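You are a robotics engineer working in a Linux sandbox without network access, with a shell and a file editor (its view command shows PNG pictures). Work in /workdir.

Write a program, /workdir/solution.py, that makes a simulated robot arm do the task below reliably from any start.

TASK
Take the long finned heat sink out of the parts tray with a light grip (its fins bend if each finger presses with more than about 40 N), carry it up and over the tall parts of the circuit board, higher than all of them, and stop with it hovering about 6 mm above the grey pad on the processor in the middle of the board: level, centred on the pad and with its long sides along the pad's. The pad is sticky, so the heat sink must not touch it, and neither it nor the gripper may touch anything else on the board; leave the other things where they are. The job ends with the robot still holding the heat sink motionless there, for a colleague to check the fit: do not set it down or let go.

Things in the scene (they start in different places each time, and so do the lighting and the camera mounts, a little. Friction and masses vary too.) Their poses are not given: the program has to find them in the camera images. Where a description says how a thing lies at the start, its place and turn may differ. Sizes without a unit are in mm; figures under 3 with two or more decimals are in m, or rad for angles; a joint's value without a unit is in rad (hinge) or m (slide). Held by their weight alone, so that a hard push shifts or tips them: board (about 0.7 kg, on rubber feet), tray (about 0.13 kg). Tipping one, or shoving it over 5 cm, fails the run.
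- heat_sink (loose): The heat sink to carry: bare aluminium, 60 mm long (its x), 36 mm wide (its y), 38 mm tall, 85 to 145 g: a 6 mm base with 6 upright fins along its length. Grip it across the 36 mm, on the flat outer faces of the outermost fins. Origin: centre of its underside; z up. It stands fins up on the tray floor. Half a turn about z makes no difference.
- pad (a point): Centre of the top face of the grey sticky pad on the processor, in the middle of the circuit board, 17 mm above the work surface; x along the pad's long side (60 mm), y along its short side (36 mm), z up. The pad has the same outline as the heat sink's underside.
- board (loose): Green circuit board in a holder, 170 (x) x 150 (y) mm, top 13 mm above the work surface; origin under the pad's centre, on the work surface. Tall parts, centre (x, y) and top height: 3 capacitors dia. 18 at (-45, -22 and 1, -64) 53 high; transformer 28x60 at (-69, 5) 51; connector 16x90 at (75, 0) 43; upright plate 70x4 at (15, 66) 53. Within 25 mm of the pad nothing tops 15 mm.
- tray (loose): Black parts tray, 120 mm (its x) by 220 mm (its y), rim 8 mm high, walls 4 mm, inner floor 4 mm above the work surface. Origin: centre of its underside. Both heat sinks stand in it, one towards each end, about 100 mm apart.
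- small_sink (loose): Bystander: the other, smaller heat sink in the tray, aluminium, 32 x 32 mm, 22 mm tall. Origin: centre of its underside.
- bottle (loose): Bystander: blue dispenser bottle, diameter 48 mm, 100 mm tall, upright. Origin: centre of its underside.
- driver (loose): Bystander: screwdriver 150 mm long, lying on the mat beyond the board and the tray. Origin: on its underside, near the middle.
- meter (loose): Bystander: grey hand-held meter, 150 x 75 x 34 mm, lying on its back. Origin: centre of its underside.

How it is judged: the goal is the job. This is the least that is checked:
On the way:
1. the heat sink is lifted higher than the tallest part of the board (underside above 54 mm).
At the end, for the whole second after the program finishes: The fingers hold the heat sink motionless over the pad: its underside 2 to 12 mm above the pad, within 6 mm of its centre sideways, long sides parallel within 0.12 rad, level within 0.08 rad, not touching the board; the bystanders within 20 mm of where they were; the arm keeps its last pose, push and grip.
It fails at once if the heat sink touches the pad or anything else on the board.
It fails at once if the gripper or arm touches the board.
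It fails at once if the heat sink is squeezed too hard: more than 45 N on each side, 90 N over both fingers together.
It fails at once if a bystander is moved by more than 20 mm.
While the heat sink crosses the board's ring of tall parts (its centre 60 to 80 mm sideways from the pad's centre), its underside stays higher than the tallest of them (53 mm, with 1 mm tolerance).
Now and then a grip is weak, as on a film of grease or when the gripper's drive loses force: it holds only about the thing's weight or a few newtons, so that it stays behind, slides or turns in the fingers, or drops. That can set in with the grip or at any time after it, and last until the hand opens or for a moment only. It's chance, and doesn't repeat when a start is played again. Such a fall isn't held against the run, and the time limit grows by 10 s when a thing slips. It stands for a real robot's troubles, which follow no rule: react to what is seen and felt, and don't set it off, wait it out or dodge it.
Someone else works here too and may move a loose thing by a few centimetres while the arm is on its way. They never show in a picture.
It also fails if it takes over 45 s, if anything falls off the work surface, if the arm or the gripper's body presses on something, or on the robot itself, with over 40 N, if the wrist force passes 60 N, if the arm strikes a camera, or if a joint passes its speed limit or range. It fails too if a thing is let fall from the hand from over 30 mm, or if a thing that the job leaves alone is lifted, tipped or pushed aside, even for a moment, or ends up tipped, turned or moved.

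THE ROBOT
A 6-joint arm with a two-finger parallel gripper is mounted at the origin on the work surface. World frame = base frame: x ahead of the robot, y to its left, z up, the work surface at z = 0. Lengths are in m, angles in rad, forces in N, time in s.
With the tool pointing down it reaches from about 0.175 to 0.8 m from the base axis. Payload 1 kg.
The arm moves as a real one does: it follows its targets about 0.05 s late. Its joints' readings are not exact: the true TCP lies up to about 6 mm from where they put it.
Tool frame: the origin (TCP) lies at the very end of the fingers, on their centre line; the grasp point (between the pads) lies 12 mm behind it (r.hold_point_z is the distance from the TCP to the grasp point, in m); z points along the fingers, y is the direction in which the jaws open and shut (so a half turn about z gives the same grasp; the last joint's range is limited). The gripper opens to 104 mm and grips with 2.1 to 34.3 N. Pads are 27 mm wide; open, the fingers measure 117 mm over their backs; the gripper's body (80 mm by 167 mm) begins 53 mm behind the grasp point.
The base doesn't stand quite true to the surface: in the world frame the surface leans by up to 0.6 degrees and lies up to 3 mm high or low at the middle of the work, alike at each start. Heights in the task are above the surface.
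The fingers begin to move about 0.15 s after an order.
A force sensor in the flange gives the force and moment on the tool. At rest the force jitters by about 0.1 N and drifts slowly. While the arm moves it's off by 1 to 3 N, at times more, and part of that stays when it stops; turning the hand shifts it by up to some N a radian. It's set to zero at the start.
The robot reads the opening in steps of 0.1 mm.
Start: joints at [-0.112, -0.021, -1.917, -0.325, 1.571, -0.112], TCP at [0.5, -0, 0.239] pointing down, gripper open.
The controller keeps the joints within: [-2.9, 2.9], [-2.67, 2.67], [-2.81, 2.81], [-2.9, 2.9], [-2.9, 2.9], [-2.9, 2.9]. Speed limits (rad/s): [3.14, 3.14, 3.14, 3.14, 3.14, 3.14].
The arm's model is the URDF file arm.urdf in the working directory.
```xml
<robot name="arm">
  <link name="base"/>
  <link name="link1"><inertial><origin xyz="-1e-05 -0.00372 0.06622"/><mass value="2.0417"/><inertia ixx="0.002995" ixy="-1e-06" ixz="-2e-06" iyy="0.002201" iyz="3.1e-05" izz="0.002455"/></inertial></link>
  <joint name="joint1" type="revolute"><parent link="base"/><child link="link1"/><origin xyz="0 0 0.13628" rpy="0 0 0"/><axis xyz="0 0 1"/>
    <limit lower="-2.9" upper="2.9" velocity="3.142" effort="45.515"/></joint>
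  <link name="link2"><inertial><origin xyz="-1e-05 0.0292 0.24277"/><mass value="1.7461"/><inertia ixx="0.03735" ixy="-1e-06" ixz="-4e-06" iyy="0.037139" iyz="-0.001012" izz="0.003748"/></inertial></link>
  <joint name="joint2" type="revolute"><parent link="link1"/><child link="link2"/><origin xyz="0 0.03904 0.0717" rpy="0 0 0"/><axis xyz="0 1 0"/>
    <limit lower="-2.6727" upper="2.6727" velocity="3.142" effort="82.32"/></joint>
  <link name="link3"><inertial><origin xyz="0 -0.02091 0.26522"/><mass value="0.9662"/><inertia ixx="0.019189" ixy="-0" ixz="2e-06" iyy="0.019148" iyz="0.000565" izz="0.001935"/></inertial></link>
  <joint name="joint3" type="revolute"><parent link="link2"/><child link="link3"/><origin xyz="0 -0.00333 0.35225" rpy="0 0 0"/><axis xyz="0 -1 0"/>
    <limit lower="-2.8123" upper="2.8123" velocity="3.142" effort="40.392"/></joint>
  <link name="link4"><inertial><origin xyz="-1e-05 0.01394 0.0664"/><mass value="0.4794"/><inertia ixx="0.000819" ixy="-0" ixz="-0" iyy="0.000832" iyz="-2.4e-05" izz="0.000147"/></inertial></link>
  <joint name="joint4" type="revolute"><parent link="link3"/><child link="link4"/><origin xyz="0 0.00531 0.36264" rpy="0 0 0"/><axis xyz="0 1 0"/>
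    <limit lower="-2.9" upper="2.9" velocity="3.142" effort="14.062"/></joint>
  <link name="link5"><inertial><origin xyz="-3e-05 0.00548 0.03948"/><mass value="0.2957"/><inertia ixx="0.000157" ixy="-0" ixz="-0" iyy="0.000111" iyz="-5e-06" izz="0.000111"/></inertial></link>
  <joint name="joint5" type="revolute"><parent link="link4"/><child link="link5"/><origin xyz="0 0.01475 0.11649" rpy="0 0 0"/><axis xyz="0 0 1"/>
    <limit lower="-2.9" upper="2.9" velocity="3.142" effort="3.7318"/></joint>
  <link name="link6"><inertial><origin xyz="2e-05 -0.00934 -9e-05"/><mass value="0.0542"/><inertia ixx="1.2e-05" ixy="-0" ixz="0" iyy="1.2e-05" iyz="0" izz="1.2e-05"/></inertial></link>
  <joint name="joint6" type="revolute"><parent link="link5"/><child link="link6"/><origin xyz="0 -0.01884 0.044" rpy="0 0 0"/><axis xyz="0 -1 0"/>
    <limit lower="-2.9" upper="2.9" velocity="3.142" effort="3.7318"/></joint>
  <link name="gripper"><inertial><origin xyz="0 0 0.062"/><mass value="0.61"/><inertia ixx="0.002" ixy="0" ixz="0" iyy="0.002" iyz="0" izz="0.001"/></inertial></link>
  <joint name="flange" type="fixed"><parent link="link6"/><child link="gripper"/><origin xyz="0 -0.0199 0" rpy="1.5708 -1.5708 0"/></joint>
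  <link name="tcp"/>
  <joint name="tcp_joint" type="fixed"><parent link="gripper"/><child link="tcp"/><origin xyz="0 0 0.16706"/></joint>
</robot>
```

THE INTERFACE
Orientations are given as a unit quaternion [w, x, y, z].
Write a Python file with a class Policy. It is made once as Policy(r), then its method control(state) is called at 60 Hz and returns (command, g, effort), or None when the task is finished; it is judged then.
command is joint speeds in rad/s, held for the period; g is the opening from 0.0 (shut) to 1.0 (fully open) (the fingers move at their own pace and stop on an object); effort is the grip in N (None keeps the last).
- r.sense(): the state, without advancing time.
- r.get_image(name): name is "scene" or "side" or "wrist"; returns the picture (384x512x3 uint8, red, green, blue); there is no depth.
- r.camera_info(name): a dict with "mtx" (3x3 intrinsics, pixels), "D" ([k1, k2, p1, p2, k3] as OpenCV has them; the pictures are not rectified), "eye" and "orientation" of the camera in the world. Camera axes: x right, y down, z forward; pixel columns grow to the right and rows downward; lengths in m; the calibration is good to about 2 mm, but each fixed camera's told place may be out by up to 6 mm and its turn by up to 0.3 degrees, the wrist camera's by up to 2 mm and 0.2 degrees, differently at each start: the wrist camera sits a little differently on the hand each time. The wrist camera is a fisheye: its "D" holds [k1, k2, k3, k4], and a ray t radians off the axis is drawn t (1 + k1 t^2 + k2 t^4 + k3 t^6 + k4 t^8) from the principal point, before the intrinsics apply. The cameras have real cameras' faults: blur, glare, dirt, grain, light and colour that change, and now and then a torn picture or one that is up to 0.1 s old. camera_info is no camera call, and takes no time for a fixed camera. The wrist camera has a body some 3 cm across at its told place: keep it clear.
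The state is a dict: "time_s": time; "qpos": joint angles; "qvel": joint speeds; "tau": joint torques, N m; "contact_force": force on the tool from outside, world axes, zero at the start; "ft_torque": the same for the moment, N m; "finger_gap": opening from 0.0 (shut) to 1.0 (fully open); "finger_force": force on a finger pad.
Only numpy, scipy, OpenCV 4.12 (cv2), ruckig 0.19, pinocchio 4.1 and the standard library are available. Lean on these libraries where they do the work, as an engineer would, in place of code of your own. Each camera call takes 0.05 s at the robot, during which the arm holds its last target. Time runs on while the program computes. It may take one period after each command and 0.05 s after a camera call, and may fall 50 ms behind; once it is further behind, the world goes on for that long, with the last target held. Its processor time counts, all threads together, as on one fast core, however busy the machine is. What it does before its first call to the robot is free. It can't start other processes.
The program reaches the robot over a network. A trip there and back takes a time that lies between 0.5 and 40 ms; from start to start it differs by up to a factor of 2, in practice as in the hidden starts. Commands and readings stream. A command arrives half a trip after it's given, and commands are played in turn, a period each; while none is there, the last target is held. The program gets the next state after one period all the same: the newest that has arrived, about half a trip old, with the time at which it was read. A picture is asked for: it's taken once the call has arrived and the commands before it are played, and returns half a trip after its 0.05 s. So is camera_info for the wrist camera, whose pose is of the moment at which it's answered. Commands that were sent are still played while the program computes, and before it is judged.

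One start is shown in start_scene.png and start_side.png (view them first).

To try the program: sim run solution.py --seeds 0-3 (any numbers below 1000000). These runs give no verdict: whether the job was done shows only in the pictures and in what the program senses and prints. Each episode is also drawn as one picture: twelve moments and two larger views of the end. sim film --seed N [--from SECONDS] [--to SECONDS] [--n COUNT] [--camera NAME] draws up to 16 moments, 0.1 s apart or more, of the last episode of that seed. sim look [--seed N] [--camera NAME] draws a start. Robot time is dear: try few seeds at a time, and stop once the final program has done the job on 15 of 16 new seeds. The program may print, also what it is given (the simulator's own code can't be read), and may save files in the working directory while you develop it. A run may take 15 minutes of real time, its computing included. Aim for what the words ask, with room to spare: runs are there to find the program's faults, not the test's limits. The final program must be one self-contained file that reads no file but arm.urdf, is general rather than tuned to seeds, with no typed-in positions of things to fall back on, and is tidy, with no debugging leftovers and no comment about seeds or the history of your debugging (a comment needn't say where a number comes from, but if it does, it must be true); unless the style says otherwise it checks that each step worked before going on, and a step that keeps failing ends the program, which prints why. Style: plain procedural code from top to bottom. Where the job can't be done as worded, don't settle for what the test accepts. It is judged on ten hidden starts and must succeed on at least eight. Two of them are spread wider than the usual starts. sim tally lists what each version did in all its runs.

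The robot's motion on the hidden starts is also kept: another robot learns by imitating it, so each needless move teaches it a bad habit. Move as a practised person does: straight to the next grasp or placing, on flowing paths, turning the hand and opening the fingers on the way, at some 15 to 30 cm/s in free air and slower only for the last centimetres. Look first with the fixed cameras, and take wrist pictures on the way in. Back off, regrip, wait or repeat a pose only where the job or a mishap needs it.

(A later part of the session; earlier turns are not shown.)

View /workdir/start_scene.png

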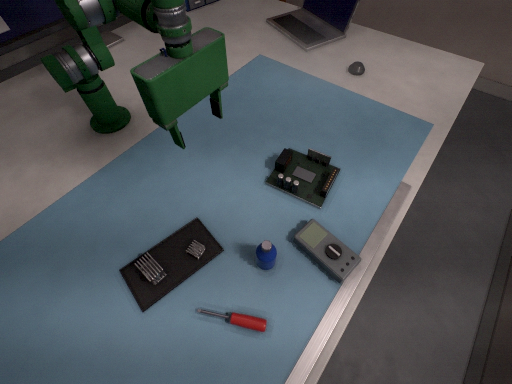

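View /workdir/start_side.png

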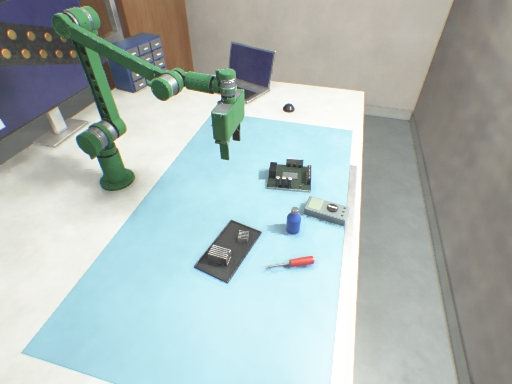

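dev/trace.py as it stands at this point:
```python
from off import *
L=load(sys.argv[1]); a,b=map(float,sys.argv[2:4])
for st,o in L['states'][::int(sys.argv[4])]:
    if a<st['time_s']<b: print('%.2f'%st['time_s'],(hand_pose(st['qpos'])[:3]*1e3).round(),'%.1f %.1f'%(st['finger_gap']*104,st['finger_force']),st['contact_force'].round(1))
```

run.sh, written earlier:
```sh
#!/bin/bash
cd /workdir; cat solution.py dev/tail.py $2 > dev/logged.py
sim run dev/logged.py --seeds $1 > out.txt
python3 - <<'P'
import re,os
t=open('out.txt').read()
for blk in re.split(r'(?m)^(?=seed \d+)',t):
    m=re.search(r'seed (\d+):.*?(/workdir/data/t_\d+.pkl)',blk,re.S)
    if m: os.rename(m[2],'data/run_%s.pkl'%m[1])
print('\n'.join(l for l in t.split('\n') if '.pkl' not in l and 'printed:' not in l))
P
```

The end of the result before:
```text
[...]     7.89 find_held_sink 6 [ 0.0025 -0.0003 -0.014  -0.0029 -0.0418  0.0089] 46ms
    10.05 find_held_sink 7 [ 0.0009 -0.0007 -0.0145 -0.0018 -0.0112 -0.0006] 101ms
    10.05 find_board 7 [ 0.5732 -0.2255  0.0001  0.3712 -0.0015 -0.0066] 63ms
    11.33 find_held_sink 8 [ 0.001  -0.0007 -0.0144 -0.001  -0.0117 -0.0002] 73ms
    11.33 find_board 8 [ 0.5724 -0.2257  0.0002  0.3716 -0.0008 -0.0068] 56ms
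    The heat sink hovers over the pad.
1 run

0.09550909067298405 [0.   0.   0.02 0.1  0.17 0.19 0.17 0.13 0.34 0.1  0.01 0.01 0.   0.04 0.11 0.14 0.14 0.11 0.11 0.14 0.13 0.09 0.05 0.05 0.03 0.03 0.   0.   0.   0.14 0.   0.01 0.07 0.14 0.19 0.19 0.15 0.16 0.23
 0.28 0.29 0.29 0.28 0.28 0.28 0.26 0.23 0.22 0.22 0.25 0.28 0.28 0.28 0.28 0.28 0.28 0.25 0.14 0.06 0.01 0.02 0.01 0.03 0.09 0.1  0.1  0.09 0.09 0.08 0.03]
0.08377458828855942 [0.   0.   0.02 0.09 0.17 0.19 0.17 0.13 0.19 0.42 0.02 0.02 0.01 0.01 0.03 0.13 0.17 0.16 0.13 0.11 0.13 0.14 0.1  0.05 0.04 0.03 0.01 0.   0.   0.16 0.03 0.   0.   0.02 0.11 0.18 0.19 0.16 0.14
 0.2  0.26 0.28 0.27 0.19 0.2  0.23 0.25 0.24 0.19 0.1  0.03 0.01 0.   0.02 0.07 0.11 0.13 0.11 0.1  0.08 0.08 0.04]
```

```bash
cd /workdir; python3 dev/trace.py 18 9.3 10.3 4; sed -i 's/37.2/36.65/; /^_survey/,$d' dev/slide.py; sed -n '1p;/^def job/,$p' dev/touch.py >> dev/slide.py; dev/run.sh 12 dev/slide.py | grep -v drawn; cat solution.py; awk 'length>110' solution.py
```

```text
9.32 [ 626. -137.   20.] 36.1 6.8 [ 0.1 -1.5  0.8]
9.38 [ 626. -137.   20.] 36.1 4.3 [ 0.2 -1.6  0.5]
9.45 [ 626. -137.   20.] 36.1 4.2 [ 0.2 -1.6  0.6]
9.52 [ 626. -137.   20.] 36.1 4.2 [ 0.4 -1.7  0.6]
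9.58 [ 626. -137.   20.] 36.1 4.2 [ 0.3 -1.6  0.6]
9.65 [ 626. -137.   20.] 36.1 4.2 [ 0.5 -1.5  0.9]
9.72 [ 626. -137.   20.] 36.1 4.2 [ 0.  -1.5  0.9]
9.78 [ 625. -137.   19.] 36.1 4.2 [-0.  -1.1  0.7]
9.85 [ 624. -137.   18.] 36.1 4.2 [ 0.1 -1.2  0.7]
9.92 [ 624. -137.   18.] 36.1 4.2 [ 0.  -1.7  0.9]
9.98 [ 624. -137.   18.] 36.1 4.2 [ 0.2 -1.7  0.7]
10.05 [ 624. -137.   18.] 36.1 4.2 [-0.  -1.7  0.9]
10.12 [ 624. -137.   18.] 36.1 4.2 [-0.1 -1.6  0.9]
10.18 [ 624. -136.   18.] 44.0 0.0 [-0.  -2.   0.3]
10.25 [ 624. -136.   18.] 55.7 0.0 [-0.1 -1.9  0.3]
seed 12: ran (12.33 s, 0.42 s of it while the program computed)
  peaks (forces smoothed over 0.04 s; joint_speed as a share of its limit): {'wrist_N': 7.1, 'joint_speed': 0.35}
    2.20 find_standing_sink 3 [ 0.4401 -0.2734  0.0026  0.7135 -0.0002 -0.    ] 26ms
    3.71 find_held_sink 4 [-0.0001 -0.0009 -0.0157 -0.0023 -0.0118 -0.0013] 76ms
    The grip weakened.
    4.95 find_held_sink 5 [-0.0004 -0.0009 -0.022  -0.0016 -0.0118 -0.0042] 46ms
    7.54 find_held_sink 6 [-0.0006 -0.0009 -0.0224 -0.0031 -0.0066 -0.0012] 76ms
    7.54 find_board 6 [ 0.4057  0.2523 -0.0006  0.1531 -0.0006 -0.0006] 59ms
    8.78 find_held_sink 7 [-0.0006 -0.0009 -0.0227 -0.0025 -0.0078 -0.0012] 71ms
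    8.78 find_board 7 [ 0.4049  0.252  -0.0005  0.1553 -0.0003 -0.0002] 59ms
    The heat sink hovers over the pad.
    yaw 0.15676002318764864 touch [[4.4, -0.4], [4.7, -0.3], [5.0, -0.2], [5.3, -0.5], [5.5, 0.8], [5.5, 1.4], [5.6, 2.9], [5.6, 4.5]]
1 run

"""Take the long heat sink out of the tray and hold it 6 mm above the processor's pad.

Things are found by matching models of their edges with the pictures. The final pose comes
from wrist pictures that show both the held heat sink and the board, so that the errors of
the arm and of the camera mount cancel.

A pose is [x, y, z, yaw, pitch, roll]. The hand's frame lies at the TCP, with z up along the
fingers, y across the jaws and x towards the wrist camera. Steps that take time are
generators, which yield one command per control period.
"""
from types import SimpleNamespace

import cv2
import numpy as np
import pinocchio as pin
import ruckig
from scipy.optimize import least_squares
from scipy.spatial.transform import Rotation

cv2.setNumThreads(1)

DT = 1 / 60
FULL_GAP = 0.104
OPEN_GAP = 0.060            # clears the heat sink without reaching its neighbour
GRIP_FORCE = 20.0
FAST, SLOW = 0.28, 0.09     # m/s in free air and on the last centimetres
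TURN_RATE = 1.4
MAX_JOINT_SPEED = 2.6
BUMP_FORCE = 8.0
TRIES = 4

SINK_WIDTH, SINK_HEIGHT = 0.036, 0.038
BOARD_SIZE = np.array([0.170, 0.150])
TRAY_FLOOR = 0.004
PAD_HEIGHT = 0.017
HOVER = 0.006
GRIP_HEIGHT = 0.016         # fingertips above the heat sink's underside, when gripping
LOOK_HEIGHT = 0.075         # the same, for the last look before gripping
MIN_GRIP_DEPTH = 0.011      # fingertips below the fins' tops, to go on after a slip
MAX_TILT = 0.055            # of the heat sink in the hand
CARRY_HEIGHT = 0.082        # the underside above the work surface
BOTTLE_CLEARANCE = 0.10

ROBOT = pin.buildModelFromUrdf("arm.urdf")
ROBOT_DATA = ROBOT.createData()
TCP = ROBOT.getFrameId("tcp")
TCP_TO_HAND = np.diag([1.0, -1.0, -1.0, 1.0])


class Failure(Exception):
    """A step that could not be made to work."""


# ---------------------------------------------------------------- poses

def pose(x=0.0, y=0.0, z=0.0, yaw=0.0, pitch=0.0, roll=0.0):
    return np.array([x, y, z, yaw, pitch, roll])


def matrix(p):
    return pin.SE3(pin.rpy.rpyToMatrix(p[5], p[4], p[3]), np.array(p[:3])).homogeneous


def pose_of(m):
    return np.r_[m[:3, 3], pin.rpy.matrixToRpy(m[:3, :3].copy())[::-1]]


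def compose(a, b):
    return pose_of(matrix(a) @ matrix(b))


def inverse(p):
    return pose_of(np.linalg.inv(matrix(p)))


def transform(p, points):
    m = matrix(p)
    return points @ m[:3, :3].T + m[:3, 3]


def raised(p, height):
    return p + pose(z=height)


def level(p):
    return pose(*p[:4])


def degrees(start, stop, step):
    return np.radians(np.arange(start, stop, step))


def wrap(angle, period=2 * np.pi):
    return (angle + period / 2) % period - period / 2


def near(a, b, distance, angle):
    return np.linalg.norm(a[:3] - b[:3]) < distance and np.abs(wrap(a[3:] - b[3:])).max() < angle


# ---------------------------------------------------------------- edge models
# A model's rows hold a point on an edge, the edge's direction and its contrast: 1 if its right
# side is the brighter, -1 if its left, 0 if that depends on the light. The builders take mm,
# and the shapes outline a bright level face.

def line(a, b, spacing, contrast=1):
    a, b = np.array(a, float), np.array(b, float)
    length = np.linalg.norm(b - a)
    count = max(1, round(length / spacing))
    return np.array([[*(a + (b - a) * (i + 0.5) / count) * 1e-3, *(b - a) / length, contrast]
                     for i in range(count)])


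def rectangle(x, y, z, length, width, spacing):
    corners = [(x + i * length / 2, y + j * width / 2, z) for i, j in ((1, 1), (1, -1), (-1, -1), (-1, 1))]
    return np.vstack([line(corners[i - 1], corners[i], spacing) for i in range(4)])


def circle(x, y, z, diameter, count):
    a = np.arange(count) * 2 * np.pi / count
    points = [x, y, z] + diameter / 2 * np.c_[np.cos(a), np.sin(a), 0 * a]
    return np.c_[points * 1e-3, np.sin(a), -np.cos(a), np.zeros(count), np.ones(count)]


def with_contrast(model, contrast):
    return np.c_[model[:, :6], np.full(len(model), contrast)]


def fin_tops(spacing):
    return np.vstack([rectangle(0, y, 38, 60, FIN, spacing) for y in FIN_CENTRES])


def capacitor_lids(count):
    return np.vstack([circle(x, -64, 53, 15, count) for x in (-45, -22, 1)])


def box(xs, ys, zs):
    return np.array([[x, y, z] for x in xs for y in ys for z in zs]) * 1e-3


FIN = 2.4
FIN_CENTRES = np.linspace(-18 + FIN / 2, 18 - FIN / 2, 6)
TRAY_OUTLINE = with_contrast(rectangle(0, 0, 6, 120, 220, 12), -1)
BOARD_OUTLINE = np.vstack([with_contrast(rectangle(0, 0, 13, 170, 150, 12), -1),
                           rectangle(0, 0, 17, 60, 36, 9), capacitor_lids(8)])
PLATE_TOP = rectangle(15, 66, 53, 70, 4, 4)
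CONNECTOR_PINS = np.vstack([circle(75, y, 44, 4.4, 6) for y in range(-36, 37, 9)])
BOARD_CLOSE_UP = np.vstack([BOARD_OUTLINE, PLATE_TOP, CONNECTOR_PINS[::2]])
BOARD_PARTS = np.vstack([rectangle(0, 0, 17, 60, 36, 3), capacitor_lids(20), PLATE_TOP, CONNECTOR_PINS,
                         with_contrast(rectangle(75, 0, 43, 16, 90, 6), 0),
                         with_contrast(rectangle(-69, 5, 51, 28, 60, 6), 0)])
SINK_OUTLINE = fin_tops(10)
SINK_FINS = fin_tops(3)
FIN_TIPS = np.vstack([line((30, y + 0.7, 38), (30, y - 0.7, 38), 0.3, 0) for y in FIN_CENTRES])
FIN_FRONTS = np.vstack([FIN_TIPS[::2], SINK_FINS[SINK_FINS[:, 0] > 0.024]])
BASE_ENDS = np.vstack([line((x, y + 4.3, 6), (x, y + 2.3, 6), 0.3, 0)
                       for y in FIN_CENTRES[2:5] for x in (-30, 30)])
FIN_FACES = np.r_[FIN_CENTRES - FIN / 2, FIN_CENTRES + FIN / 2]
FIN_UPRIGHTS = np.vstack([line((30, y, 10), (30, y, 35), 5, 0) for y in FIN_FACES])
FIN_SIDES = np.vstack([line((-15, y, 38), (30, y, 38), 5, 0) for y in FIN_FACES])
HELD_SINK = np.vstack([FIN_SIDES, FIN_TIPS, FIN_UPRIGHTS, BASE_ENDS])
SINK_BOX = box((-31, 31), (-19, 19), (0, 38))

STANDING_SLACK = pose(0.01, 0.01, 0.01, 0.1, 0.003, 0.003)
HELD_SLACK = pose(0.01, 0.01, 0.01, 0.02, 0.1, 0.003)


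# ---------------------------------------------------------------- vision

def make_view(rgb, info, camera):
    """A picture with its calibration. The square root of brightness brings out dark parts."""
    grey = np.sqrt(cv2.cvtColor(rgb.astype(np.float32), cv2.COLOR_RGB2GRAY) + 4)
    return SimpleNamespace(rgb=rgb, grey=grey, clear=np.ones_like(grey), camera=matrix(camera),
                           mtx=np.asarray(info["mtx"]), dist=np.asarray(info["D"]))


def camera_pose(info):
    turn = Rotation.from_quat(info["orientation"], scalar_first=True)
    return np.r_[info["eye"], turn.as_euler("ZYX")]


def project(view, points):
    """The pixels of world points."""
    x, y, z = np.moveaxis((points - view.camera[:3, 3]) @ view.camera[:3, :3], -1, 0)
    z = np.maximum(z, 1e-3)
    if len(view.dist) == 4:
        radius = np.hypot(x, y) + 1e-9
        t = np.arctan2(radius, z)
        scale = t * np.polyval([*view.dist[::-1], 1], t * t) / radius
        u, v = x * scale, y * scale
    else:
        k1, k2, p1, p2, k3 = view.dist
        x, y = x / z, y / z
        r2 = np.minimum(x * x + y * y, 2)
        scale = 1 + r2 * (k1 + r2 * (k2 + r2 * k3))
        u = x * scale + 2 * p1 * x * y + p2 * (r2 + 2 * x * x)
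        v = y * scale + 2 * p2 * x * y + p1 * (r2 + 2 * y * y)
    return np.stack([u * view.mtx[0, 0] + view.mtx[0, 2], v * view.mtx[1, 1] + view.mtx[1, 2]], -1)


def sample(image, pixels):
    return cv2.remap(image, pixels.astype(np.float32), None, cv2.INTER_LINEAR)


def hide(view, corners):
    """Mark the part of a picture that a convex body covers."""
    cv2.fillConvexPoly(view.clear, cv2.convexHull(project(view, corners).astype(np.int32)), 0)


def level_grid(centre, cells, step, z):
    x, y = np.meshgrid(*[c + step * np.arange(-n, n + 1) for c, n in zip(centre, cells)])
    return np.stack([x, y, np.full_like(x, z)], -1)


def edge_maps(views, grid):
    """How clearly the views show an edge at the grid's points, for each of 16 directions."""
    total = 0
    for view in views:
        pixels = project(view, grid)
        flat = cv2.GaussianBlur(sample(view.grey, pixels), (5, 5), 0.8)
        slope = np.stack([cv2.Sobel(flat, -1, 1, 0), cv2.Sobel(flat, -1, 0, 1)]) / 8
        clear = cv2.erode(sample(view.clear, pixels), np.ones((5, 5)))
        total = total + clear * slope / np.sqrt((slope ** 2).sum(0) + 0.4 ** 2) / len(views)
    angles = np.arange(16, dtype=np.float32) * np.pi / 8
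    return [total[0] * np.cos(a) + total[1] * np.sin(a) for a in angles]


def search(views, model, centre, reach, step, yaws):
    """The level pose within reach of centre that fits the views best, and its score (0 to 1)."""
    nx, ny = cells = (np.broadcast_to(reach, 2) / step).astype(int)
    margin = int(np.hypot(model[:, 0], model[:, 1]).max() / step) + 1
    maps = {z: edge_maps(views, level_grid(centre, cells + margin, step, centre[2] + z))
            for z in np.unique(model[:, 2])}
    to_bright = np.arctan2(model[:, 4], model[:, 3]) - model[:, 6] * np.pi / 2
    best = (-np.inf,)
    for yaw in yaws:
        shifts = np.rint(transform(pose(yaw=yaw), model[:, :3]) / step).astype(int) + margin
        directions = np.rint((to_bright + yaw) * 8 / np.pi).astype(int) % 16
        votes = np.zeros((2 * ny + 1, 2 * nx + 1), np.float32)
        for (i, j, _), k, z in zip(shifts.tolist(), directions, model[:, 2]):
            votes += maps[z][k][j:j + 2 * ny + 1, i:i + 2 * nx + 1]
        _, most, _, (i, j) = cv2.minMaxLoc(votes)
        best = max(best, (most / len(model), (i - nx) * step, (j - ny) * step, yaw))
    score, dx, dy, yaw = best
    return pose(centre[0] + dx, centre[1] + dy, centre[2], yaw), score


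def best_of(results):
    return max(results, key=lambda result: result[1])


def project_edges(view, model, p):
    """The pixels of a model's edges at pose p, and their normals (to the right) in the picture."""
    pixels = project(view, transform(p, model[:, :3]))
    along = project(view, transform(p, model[:, :3] + 1e-4 * model[:, 3:6])) - pixels
    return pixels, along[:, ::-1] * [-1, 1] / np.linalg.norm(along, axis=1, keepdims=True)


def best_change(view, model, p, changes):
    """Pose p after that of the changes (matrices in its frame) which lays the model on most edges."""
    _, normals = project_edges(view, model, p)
    smooth = cv2.GaussianBlur(view.grey, (3, 3), 0.6)
    slope = np.dstack([cv2.Sobel(smooth, -1, 1, 0), cv2.Sobel(smooth, -1, 0, 1)]) / 8
    options = matrix(p) @ changes
    points = model[:, :3] @ options[:, :3, :3].transpose(0, 2, 1) + options[:, None, :3, 3]
    u, v = cv2.split(sample(slope, project(view, points)))
    votes = np.abs(u * normals[:, 0] + v * normals[:, 1]) / np.sqrt(u * u + v * v + 0.6 ** 2)
    return pose_of(options[votes.sum(1).argmax()])


def match_edges(view, model, p, reach):
    """Look for each model edge within reach pixels of where pose p puts it.

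    Returns the matched model points, their pixels, the edges' normals in the picture and the
    number of model points in clear view.
    """
    points, contrast = model[:, :3], model[:, 6:]
    pixels, normals = project_edges(view, model, p)
    offsets = np.arange(-reach - 1, reach + 1.01, 0.25)
    lines = pixels[:, None] + offsets[:, None] * normals[:, None]
    visible = sample(view.clear, lines).min(1) > 0.99
    profile = cv2.GaussianBlur(sample(view.grey, lines), (13, 1), 2.5, borderType=cv2.BORDER_REPLICATE)
    slope = np.gradient(profile, 0.25, axis=1)
    slope = np.where(contrast == 0, np.abs(slope), contrast * slope)
    peak = (slope * np.exp(-0.5 * (offsets / (2 * reach)) ** 2)).argmax(1)
    found = visible & (slope[np.arange(len(peak)), peak] > 0.25) & (np.abs(offsets[peak]) < reach)
    return points[found], lines[found, peak[found]], normals[found], visible.sum()


def refine(view, model, guess, slack, reaches=(5, 3, 2)):
    """Fit a pose to the edges in a wrist picture; slack is how far guess may be off, per axis.

    Returns None unless most of the edges in view agree with the result.
    """
    p = guess
    for reach in reaches:
        points, pixels, normals, visible = match_edges(view, model, p, reach)
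        if len(points) < 30:
            return None

        def errors(p):
            off = project(view, transform(p, points)) - pixels
            return np.r_[(off * normals).sum(1), (p - guess) / slack]

        fit = least_squares(errors, p, x_scale=[1, 1, 1, 20, 20, 20], loss="soft_l1",
                            f_scale=0.2 * reach, ftol=1e-3)
        p = fit.x
    agreeing = (np.abs(fit.fun[:-6]) < 1.0).sum()
    return p if agreeing > max(30, 0.4 * visible) else None


def find_bottle(views, centre, reach):
    """Where both fixed cameras see a column of deep blue."""
    grid = level_grid(centre, (np.array(reach) / 0.008).astype(int), 0.008, 0.0)
    votes = 1
    for view in views:
        _, green, blue = cv2.split(cv2.blur(view.rgb, (3, 3)).astype(np.float32))
        blueness = cv2.blur(np.maximum(blue - green, 0) / (blue + green + 20), (9, 9))
        votes = votes * sum(sample(blueness, project(view, grid + [0, 0, z])) for z in (0.02, 0.04, 0.06))
    return grid.reshape(-1, 3)[votes.argmax(), :2]


def find_standing_sink(view, guess):
    """The heat sink in a wrist picture: where it is expected, or else anywhere around."""
    for reach, turns, needed in ((0.03, degrees(-12, 13, 3), 0.6), (0.13, degrees(-90, 90, 3), 0.43)):
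        rough, score = search([view], SINK_OUTLINE, guess, reach, 0.001, guess[3] + turns)
        if score > needed:
            return refine(view, SINK_FINS, rough, STANDING_SLACK)
    return None


def find_held_sink(view, grip):
    """The heat sink's pose in the hand, which may have slid or turned away from grip, or None.

    The fins' tips are placed first, and then their distance and the tilt about them.
    """
    offsets = box(np.arange(-6, 6.1, 0.4), np.arange(-3, 3.1, 0.6), np.arange(-18, 7, 3))
    shifts = np.tile(np.eye(4), (len(offsets), 1, 1))
    shifts[:, :3, 3] = offsets
    sink = best_change(view, FIN_FRONTS, compose(view.hand, grip), shifts)
    tips = FIN_TIPS[:, :3].mean(0)
    sight = tips - transform(inverse(sink), view.camera[:3, 3])
    depths = np.array([matrix(pose(*tips + share * sight)) for share in np.linspace(-0.06, 0.06, 13)])
    tilts = np.array([matrix(pose(pitch=pitch)) for pitch in np.linspace(-0.25, 0.25, 51)])
    sink = best_change(view, HELD_SINK, sink, (depths[:, None] @ tilts @ matrix(pose(*-tips))).reshape(-1, 4, 4))
    sink = refine(view, HELD_SINK, sink, HELD_SLACK, (2, 2))
    if sink is None:
        return None
    points, pixels, _, _ = match_edges(view, FIN_TIPS, sink, 6)
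    in_place = np.linalg.norm(project(view, transform(sink, points)) - pixels, axis=1) < 1.5
    return compose(inverse(view.hand), sink) if in_place.sum() >= 0.4 * len(FIN_TIPS) else None


def find_board(view, guess):
    """The board in a wrist picture, even if it has been moved by a few centimetres."""
    rough, _ = search([view], BOARD_CLOSE_UP, guess, 0.06, 0.002, guess[3] + degrees(-24, 25, 2))
    return refine(view, BOARD_PARTS, rough, STANDING_SLACK)


# ---------------------------------------------------------------- the arm

def hand_pose(q):
    """Forward kinematics, with the yaw unwrapped as the last joint has it."""
    pin.framesForwardKinematics(ROBOT, ROBOT_DATA, q)
    p = pose_of(ROBOT_DATA.oMf[TCP].homogeneous @ TCP_TO_HAND)
    p[3] = q[0] - q[5] + wrap(p[3] - q[0] + q[5])
    return p


def joints_for(p, q):
    """Inverse kinematics, starting from the nearby joint angles q."""
    goal = pin.SE3(matrix(p) @ TCP_TO_HAND)
    for _ in range(3):
        pin.framesForwardKinematics(ROBOT, ROBOT_DATA, q)
        error = pin.log6(ROBOT_DATA.oMf[TCP].actInv(goal)).vector
        jacobian = pin.computeFrameJacobian(ROBOT, ROBOT_DATA, q, TCP)
        q = q + np.linalg.solve(jacobian.T @ jacobian + 1e-5 * np.eye(6), jacobian.T @ error)
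    return np.clip(q, ROBOT.lowerPositionLimit + 0.05, ROBOT.upperPositionLimit - 0.05)


def hand_now(arm):
    return hand_pose(np.array(arm.state["qpos"]))


def hand_for(sink, grip, yaw):
    """The hand pose that puts the heat sink at a pose, either way round, turning least from yaw."""
    bearing = np.arctan2(sink[1], sink[0])
    options = [compose(compose(sink, pose(yaw=turn)), inverse(grip)) for turn in (0, np.pi)]
    for p in options:
        p[3] = bearing + wrap(p[3] - bearing)
    return min((p for p in options if abs(p[3] - bearing) < 2.6), key=lambda p: abs(p[3] - yaw))


def command(arm, speeds):
    return speeds, arm.gap / FULL_GAP, GRIP_FORCE


def wait(arm, seconds, until=lambda: False):
    for _ in range(round(seconds / DT)):
        if until():
            return
        yield command(arm, np.zeros(6))


def timing(change, speed):
    """A jerk-limited progress from 0 to 1 for a change of pose."""
    size = max(np.linalg.norm(change[:3]), np.linalg.norm(change[3:]) * FAST / TURN_RATE, 1e-4)
    request, result = ruckig.InputParameter(1), ruckig.Trajectory(1)
    request.current_position, request.target_position = [0.0], [1.0]
    request.max_velocity, request.max_acceleration, request.max_jerk = [speed / size], [0.9 / size], [4.5 / size]
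    ruckig.Ruckig(1).calculate(request, result)
    return result


def move(arm, legs, alarm=lambda: False):
    """Follow legs of (pose, speed), each starting before the last has ended, and come to rest.

    Brakes and returns False if alarm() goes off on the way.
    """
    q = np.array(arm.state["qpos"])
    start = previous = hand_pose(q)
    plan, end, duration = [], 0.0, 0.0
    for goal, speed in legs:
        progress = timing(goal - previous, speed)
        begin = end - min(duration / 2, progress.duration / 2, 0.45)
        plan.append((begin, progress, goal - previous))
        previous, duration, end = goal, progress.duration, begin + progress.duration
    t, rate = 0.0, 1.0
    while t < end and rate > 0:
        if rate < 1 or alarm():
            rate -= 0.25
        t += rate * DT
        target = start + sum(change * progress.at_time(max(t - begin, 0.0))[0][0]
                             for begin, progress, change in plan)
        speeds = (joints_for(target, q) - q) / DT
        speeds /= max(1.0, np.abs(speeds).max() / MAX_JOINT_SPEED)
        q = q + speeds * DT
        yield command(arm, speeds)
    yield from wait(arm, 0.1 if rate == 1 else 0.2)
    return rate == 1


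def legs_across(start, goal, bottle):
    """Legs that rise to the goal's height and cross to it, bending round the bottle if need be."""
    top = np.r_[start[:2], goal[2], start[3:]]
    way = goal - top
    share = (bottle - top[:2]) @ way[:2] / (way[:2] @ way[:2] + 1e-9)
    bend = top + share * way
    away = bend[:2] - bottle
    if not 0 < share < 1 or np.linalg.norm(away) > BOTTLE_CLEARANCE:
        return [(top, FAST), (goal, FAST)]
    bend[:2] = bottle + away * BOTTLE_CLEARANCE / np.linalg.norm(away)
    return [(top, FAST), (bend, FAST), (goal, FAST)]


def legs_down(start, goal, speed):
    """Legs that line up above the goal and cover the last centimetres at the given speed."""
    above = raised(goal, 0.033)
    return [(above, FAST), (goal, speed)] if start[2] > above[2] else [(goal, speed)]


def finger_gap(arm):
    return arm.state["finger_gap"] * FULL_GAP


def holding(arm):
    return abs(finger_gap(arm) - SINK_WIDTH) < 0.003


def firm(arm):
    return holding(arm) and arm.state["finger_force"] > GRIP_FORCE / 2


def bump_alarm(arm):
    rest = np.array(arm.state["contact_force"])
    return lambda: np.linalg.norm(arm.state["contact_force"] - rest) > BUMP_FORCE


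def fixed_view(arm, name):
    info = arm.robot.camera_info(name)
    return make_view(arm.robot.get_image(name), info, camera_pose(info))


def wrist_view(arm):
    """A wrist picture from the resting arm, with the gripper masked."""
    rgb = arm.robot.get_image("wrist")
    arm.state = arm.robot.sense()
    hand = hand_now(arm)
    view = make_view(rgb, arm.lens, compose(hand, arm.mount))
    view.hand = hand
    half = 500 * finger_gap(arm)
    for side in (-1, 1):
        tip = box((-15, 15), (side * (half + 1), side * (half + 9)), (-1,))
        root = box((-17, 17), (side * (half + 1), side * (half + 24)), (62,))
        hide(view, transform(hand, np.vstack([tip, root])))
    view.clear[308:] = 0
    return view


# ---------------------------------------------------------------- the job

def survey(arm):
    """Find the heat sink, the board and the bottle roughly, before the arm sets off."""
    centre, reach = pose(0.5), (0.35, 0.5)      # the table in front of the arm
    for _ in range(TRIES):
        views = scene, side, wrist = fixed_view(arm, "scene"), fixed_view(arm, "side"), wrist_view(arm)
        tray, _ = search(views, TRAY_OUTLINE, centre, reach, 0.006, degrees(0, 180, 5))
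        board, board_score = search(views, BOARD_OUTLINE, centre, reach, 0.005, degrees(0, 360, 5))
        floor = raised(tray, TRAY_FLOOR)
        sink, sink_score = best_of(search([view], SINK_OUTLINE, floor, 0.095, 0.001, degrees(0, 180, 4))
                                   for view in (scene, wrist))
        if board_score > 0.3 and sink_score > 0.3:
            return sink, board, find_bottle([scene, side], pose(0.55), reach)
    raise Failure("the cameras do not show the heat sink and the board")


def release(arm):
    arm.gap = OPEN_GAP
    yield from wait(arm, 1.0, until=lambda: finger_gap(arm) > OPEN_GAP - 0.01)


def approach(arm, sink):
    """Bring the open hand above the heat sink. Returns its pose as the wrist camera sees it."""
    arm.gap = OPEN_GAP
    for _ in range(TRIES):
        yield from move(arm, [(hand_for(sink, pose(z=-LOOK_HEIGHT), hand_now(arm)[3]), FAST)])
        seen = find_standing_sink(wrist_view(arm), sink)
        if seen is None:
            seen, score = search([fixed_view(arm, "scene")], SINK_OUTLINE, sink, 0.16, 0.001, degrees(0, 180, 4))
            if score < 0.35:
                continue
        elif near(seen, sink, 0.018, 0.35):
            return level(seen)
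        sink = level(seen)
    raise Failure("the wrist camera does not show the heat sink standing fins up")


def clear_of_board(sink, board):
    """Whether the heat sink and the open fingers around it lie outside the board's outline."""
    corners = np.vstack([SINK_BOX, box((-15, 15), (-42, 42), (0,))])
    on_board = transform(compose(inverse(board), sink), corners)
    return (np.abs(on_board[:, :2]) > BOARD_SIZE / 2).any(1).all()


def grasp(arm, sink):
    """Go down and grip the heat sink. Returns its pose in the hand, or None if that went wrong."""
    grip = pose(z=-GRIP_HEIGHT)
    hand = hand_now(arm)
    at = hand_for(sink, grip, hand[3])
    if not (yield from move(arm, legs_down(hand, at, SLOW), bump_alarm(arm))):
        return None
    arm.gap = 0.0
    yield from wait(arm, 1.0, until=lambda: firm(arm))
    for _ in range(TRIES):
        yield from wait(arm, 0.05)
        seen = find_held_sink(wrist_view(arm), grip)
        if not firm(arm):
            break
        if seen is not None and near(seen, grip, 0.007, MAX_TILT):
            return level(seen)
    return None


def look_at_fit(arm, grip, board):
    """The heat sink's pose in the hand (None if it has slipped from grip) and the board's pose."""
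    in_place = False
    for _ in range(TRIES):
        view = wrist_view(arm)
        seen = find_held_sink(view, grip)
        if seen is not None and near(seen, grip, 0.003, MAX_TILT):
            in_place = True
            hide(view, transform(compose(view.hand, grip), SINK_BOX))
            found = find_board(view, board)
            if found is not None and abs(found[2]) < 0.012 and np.abs(found[4:]).max() < 0.05:
                return level(seen), found
    if in_place:
        raise Failure("the wrist camera does not show the board")
    return None, board


def grip_after_slip(arm, grip):
    """The heat sink's new pose in the hand if it is held well enough to go on, or else None."""
    if not firm(arm):
        return None
    seen = find_held_sink(wrist_view(arm), grip)
    if seen is None or SINK_HEIGHT + seen[2] < MIN_GRIP_DEPTH or not near(seen, grip, 0.015, MAX_TILT):
        return None
    return level(seen)


def present(arm, grip, board, bottle):
    """Carry the heat sink over the tall parts and hover it. Returns False if it needs a new grip."""
    held, pad = grip, None
    for _ in range(2 * TRIES):
        hand = hand_now(arm)
        if pad is None:
            legs = legs_across(hand, hand_for(raised(board, CARRY_HEIGHT), held, hand[3]), bottle)
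        else:
            legs = legs_down(hand, hand_for(raised(pad, HOVER), held, hand[3]), SLOW)
        if not (yield from move(arm, legs, lambda: not firm(arm))):
            print("The grip weakened.")
            held = grip = grip_after_slip(arm, grip)
            if grip is None:
                return False
            continue
        held, board = look_at_fit(arm, grip, board)
        if held is None or not firm(arm):
            return False
        pad = level(compose(board, pose(z=PAD_HEIGHT)))
        hand = hand_now(arm)
        goal = hand_for(raised(pad, HOVER), held, hand[3])
        if near(hand, goal, 0.003, 0.04) and abs(hand[2] - goal[2]) < 0.0018:
            return True
    raise Failure("the heat sink does not settle over the pad")


def put_back(arm, sink, grip, bottle):
    """Stand a badly held heat sink where it was taken from, feeling for the floor."""
    hand = hand_now(arm)
    at = hand_for(sink, grip, hand[3])
    if np.linalg.norm(hand[:2] - at[:2]) < 0.02:
        legs = legs_down(hand, at, SLOW / 2)
    else:
        above = raised(at, CARRY_HEIGHT - sink[2])
        legs = legs_across(hand, above, bottle) + legs_down(above, at, SLOW / 2)
    bumped = bump_alarm(arm)
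    yield from move(arm, legs, lambda: bumped() or not holding(arm))


def job(arm):
    arm.lens = arm.robot.camera_info("wrist")
    arm.mount = compose(inverse(hand_now(arm)), camera_pose(arm.lens))
    sink, board, bottle = survey(arm)
    for _ in range(TRIES + 1):
        sink = yield from approach(arm, sink)
        if not clear_of_board(sink, board):
            raise Failure("the heat sink cannot be gripped without touching the board")
        grip = yield from grasp(arm, sink)
        if grip is None:
            print("The grip did not take.")
        elif (yield from present(arm, grip, board, bottle)):
            print("The heat sink hovers over the pad.")
            return
        else:
            print("The heat sink slipped and needs a new grip.")
            if holding(arm):
                yield from put_back(arm, sink, grip, bottle)
            if not holding(arm):
                hand = hand_now(arm)
                sink = pose(hand[0], hand[1], sink[2], hand[3])
        yield from release(arm)
    raise Failure("the heat sink could not be gripped firmly")


class Policy:
    def __init__(self, r):
        self.arm = SimpleNamespace(robot=r, state=None, gap=FULL_GAP, lens=None, mount=None)
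        self.steps = job(self.arm)

    def control(self, state):
        self.arm.state = state
        try:
            return next(self.steps, None)
        except Failure as failure:
            print("Stopped:", failure)
            return None
    sink = best_change(view, HELD_SINK, sink, (depths[:, None] @ tilts @ matrix(pose(*-tips))).reshape(-1, 4, 4))
    request.max_velocity, request.max_acceleration, request.max_jerk = [speed / size], [0.9 / size], [4.5 / size]
            seen, score = search([fixed_view(arm, "scene")], SINK_OUTLINE, sink, 0.16, 0.001, degrees(0, 180, 4))
```

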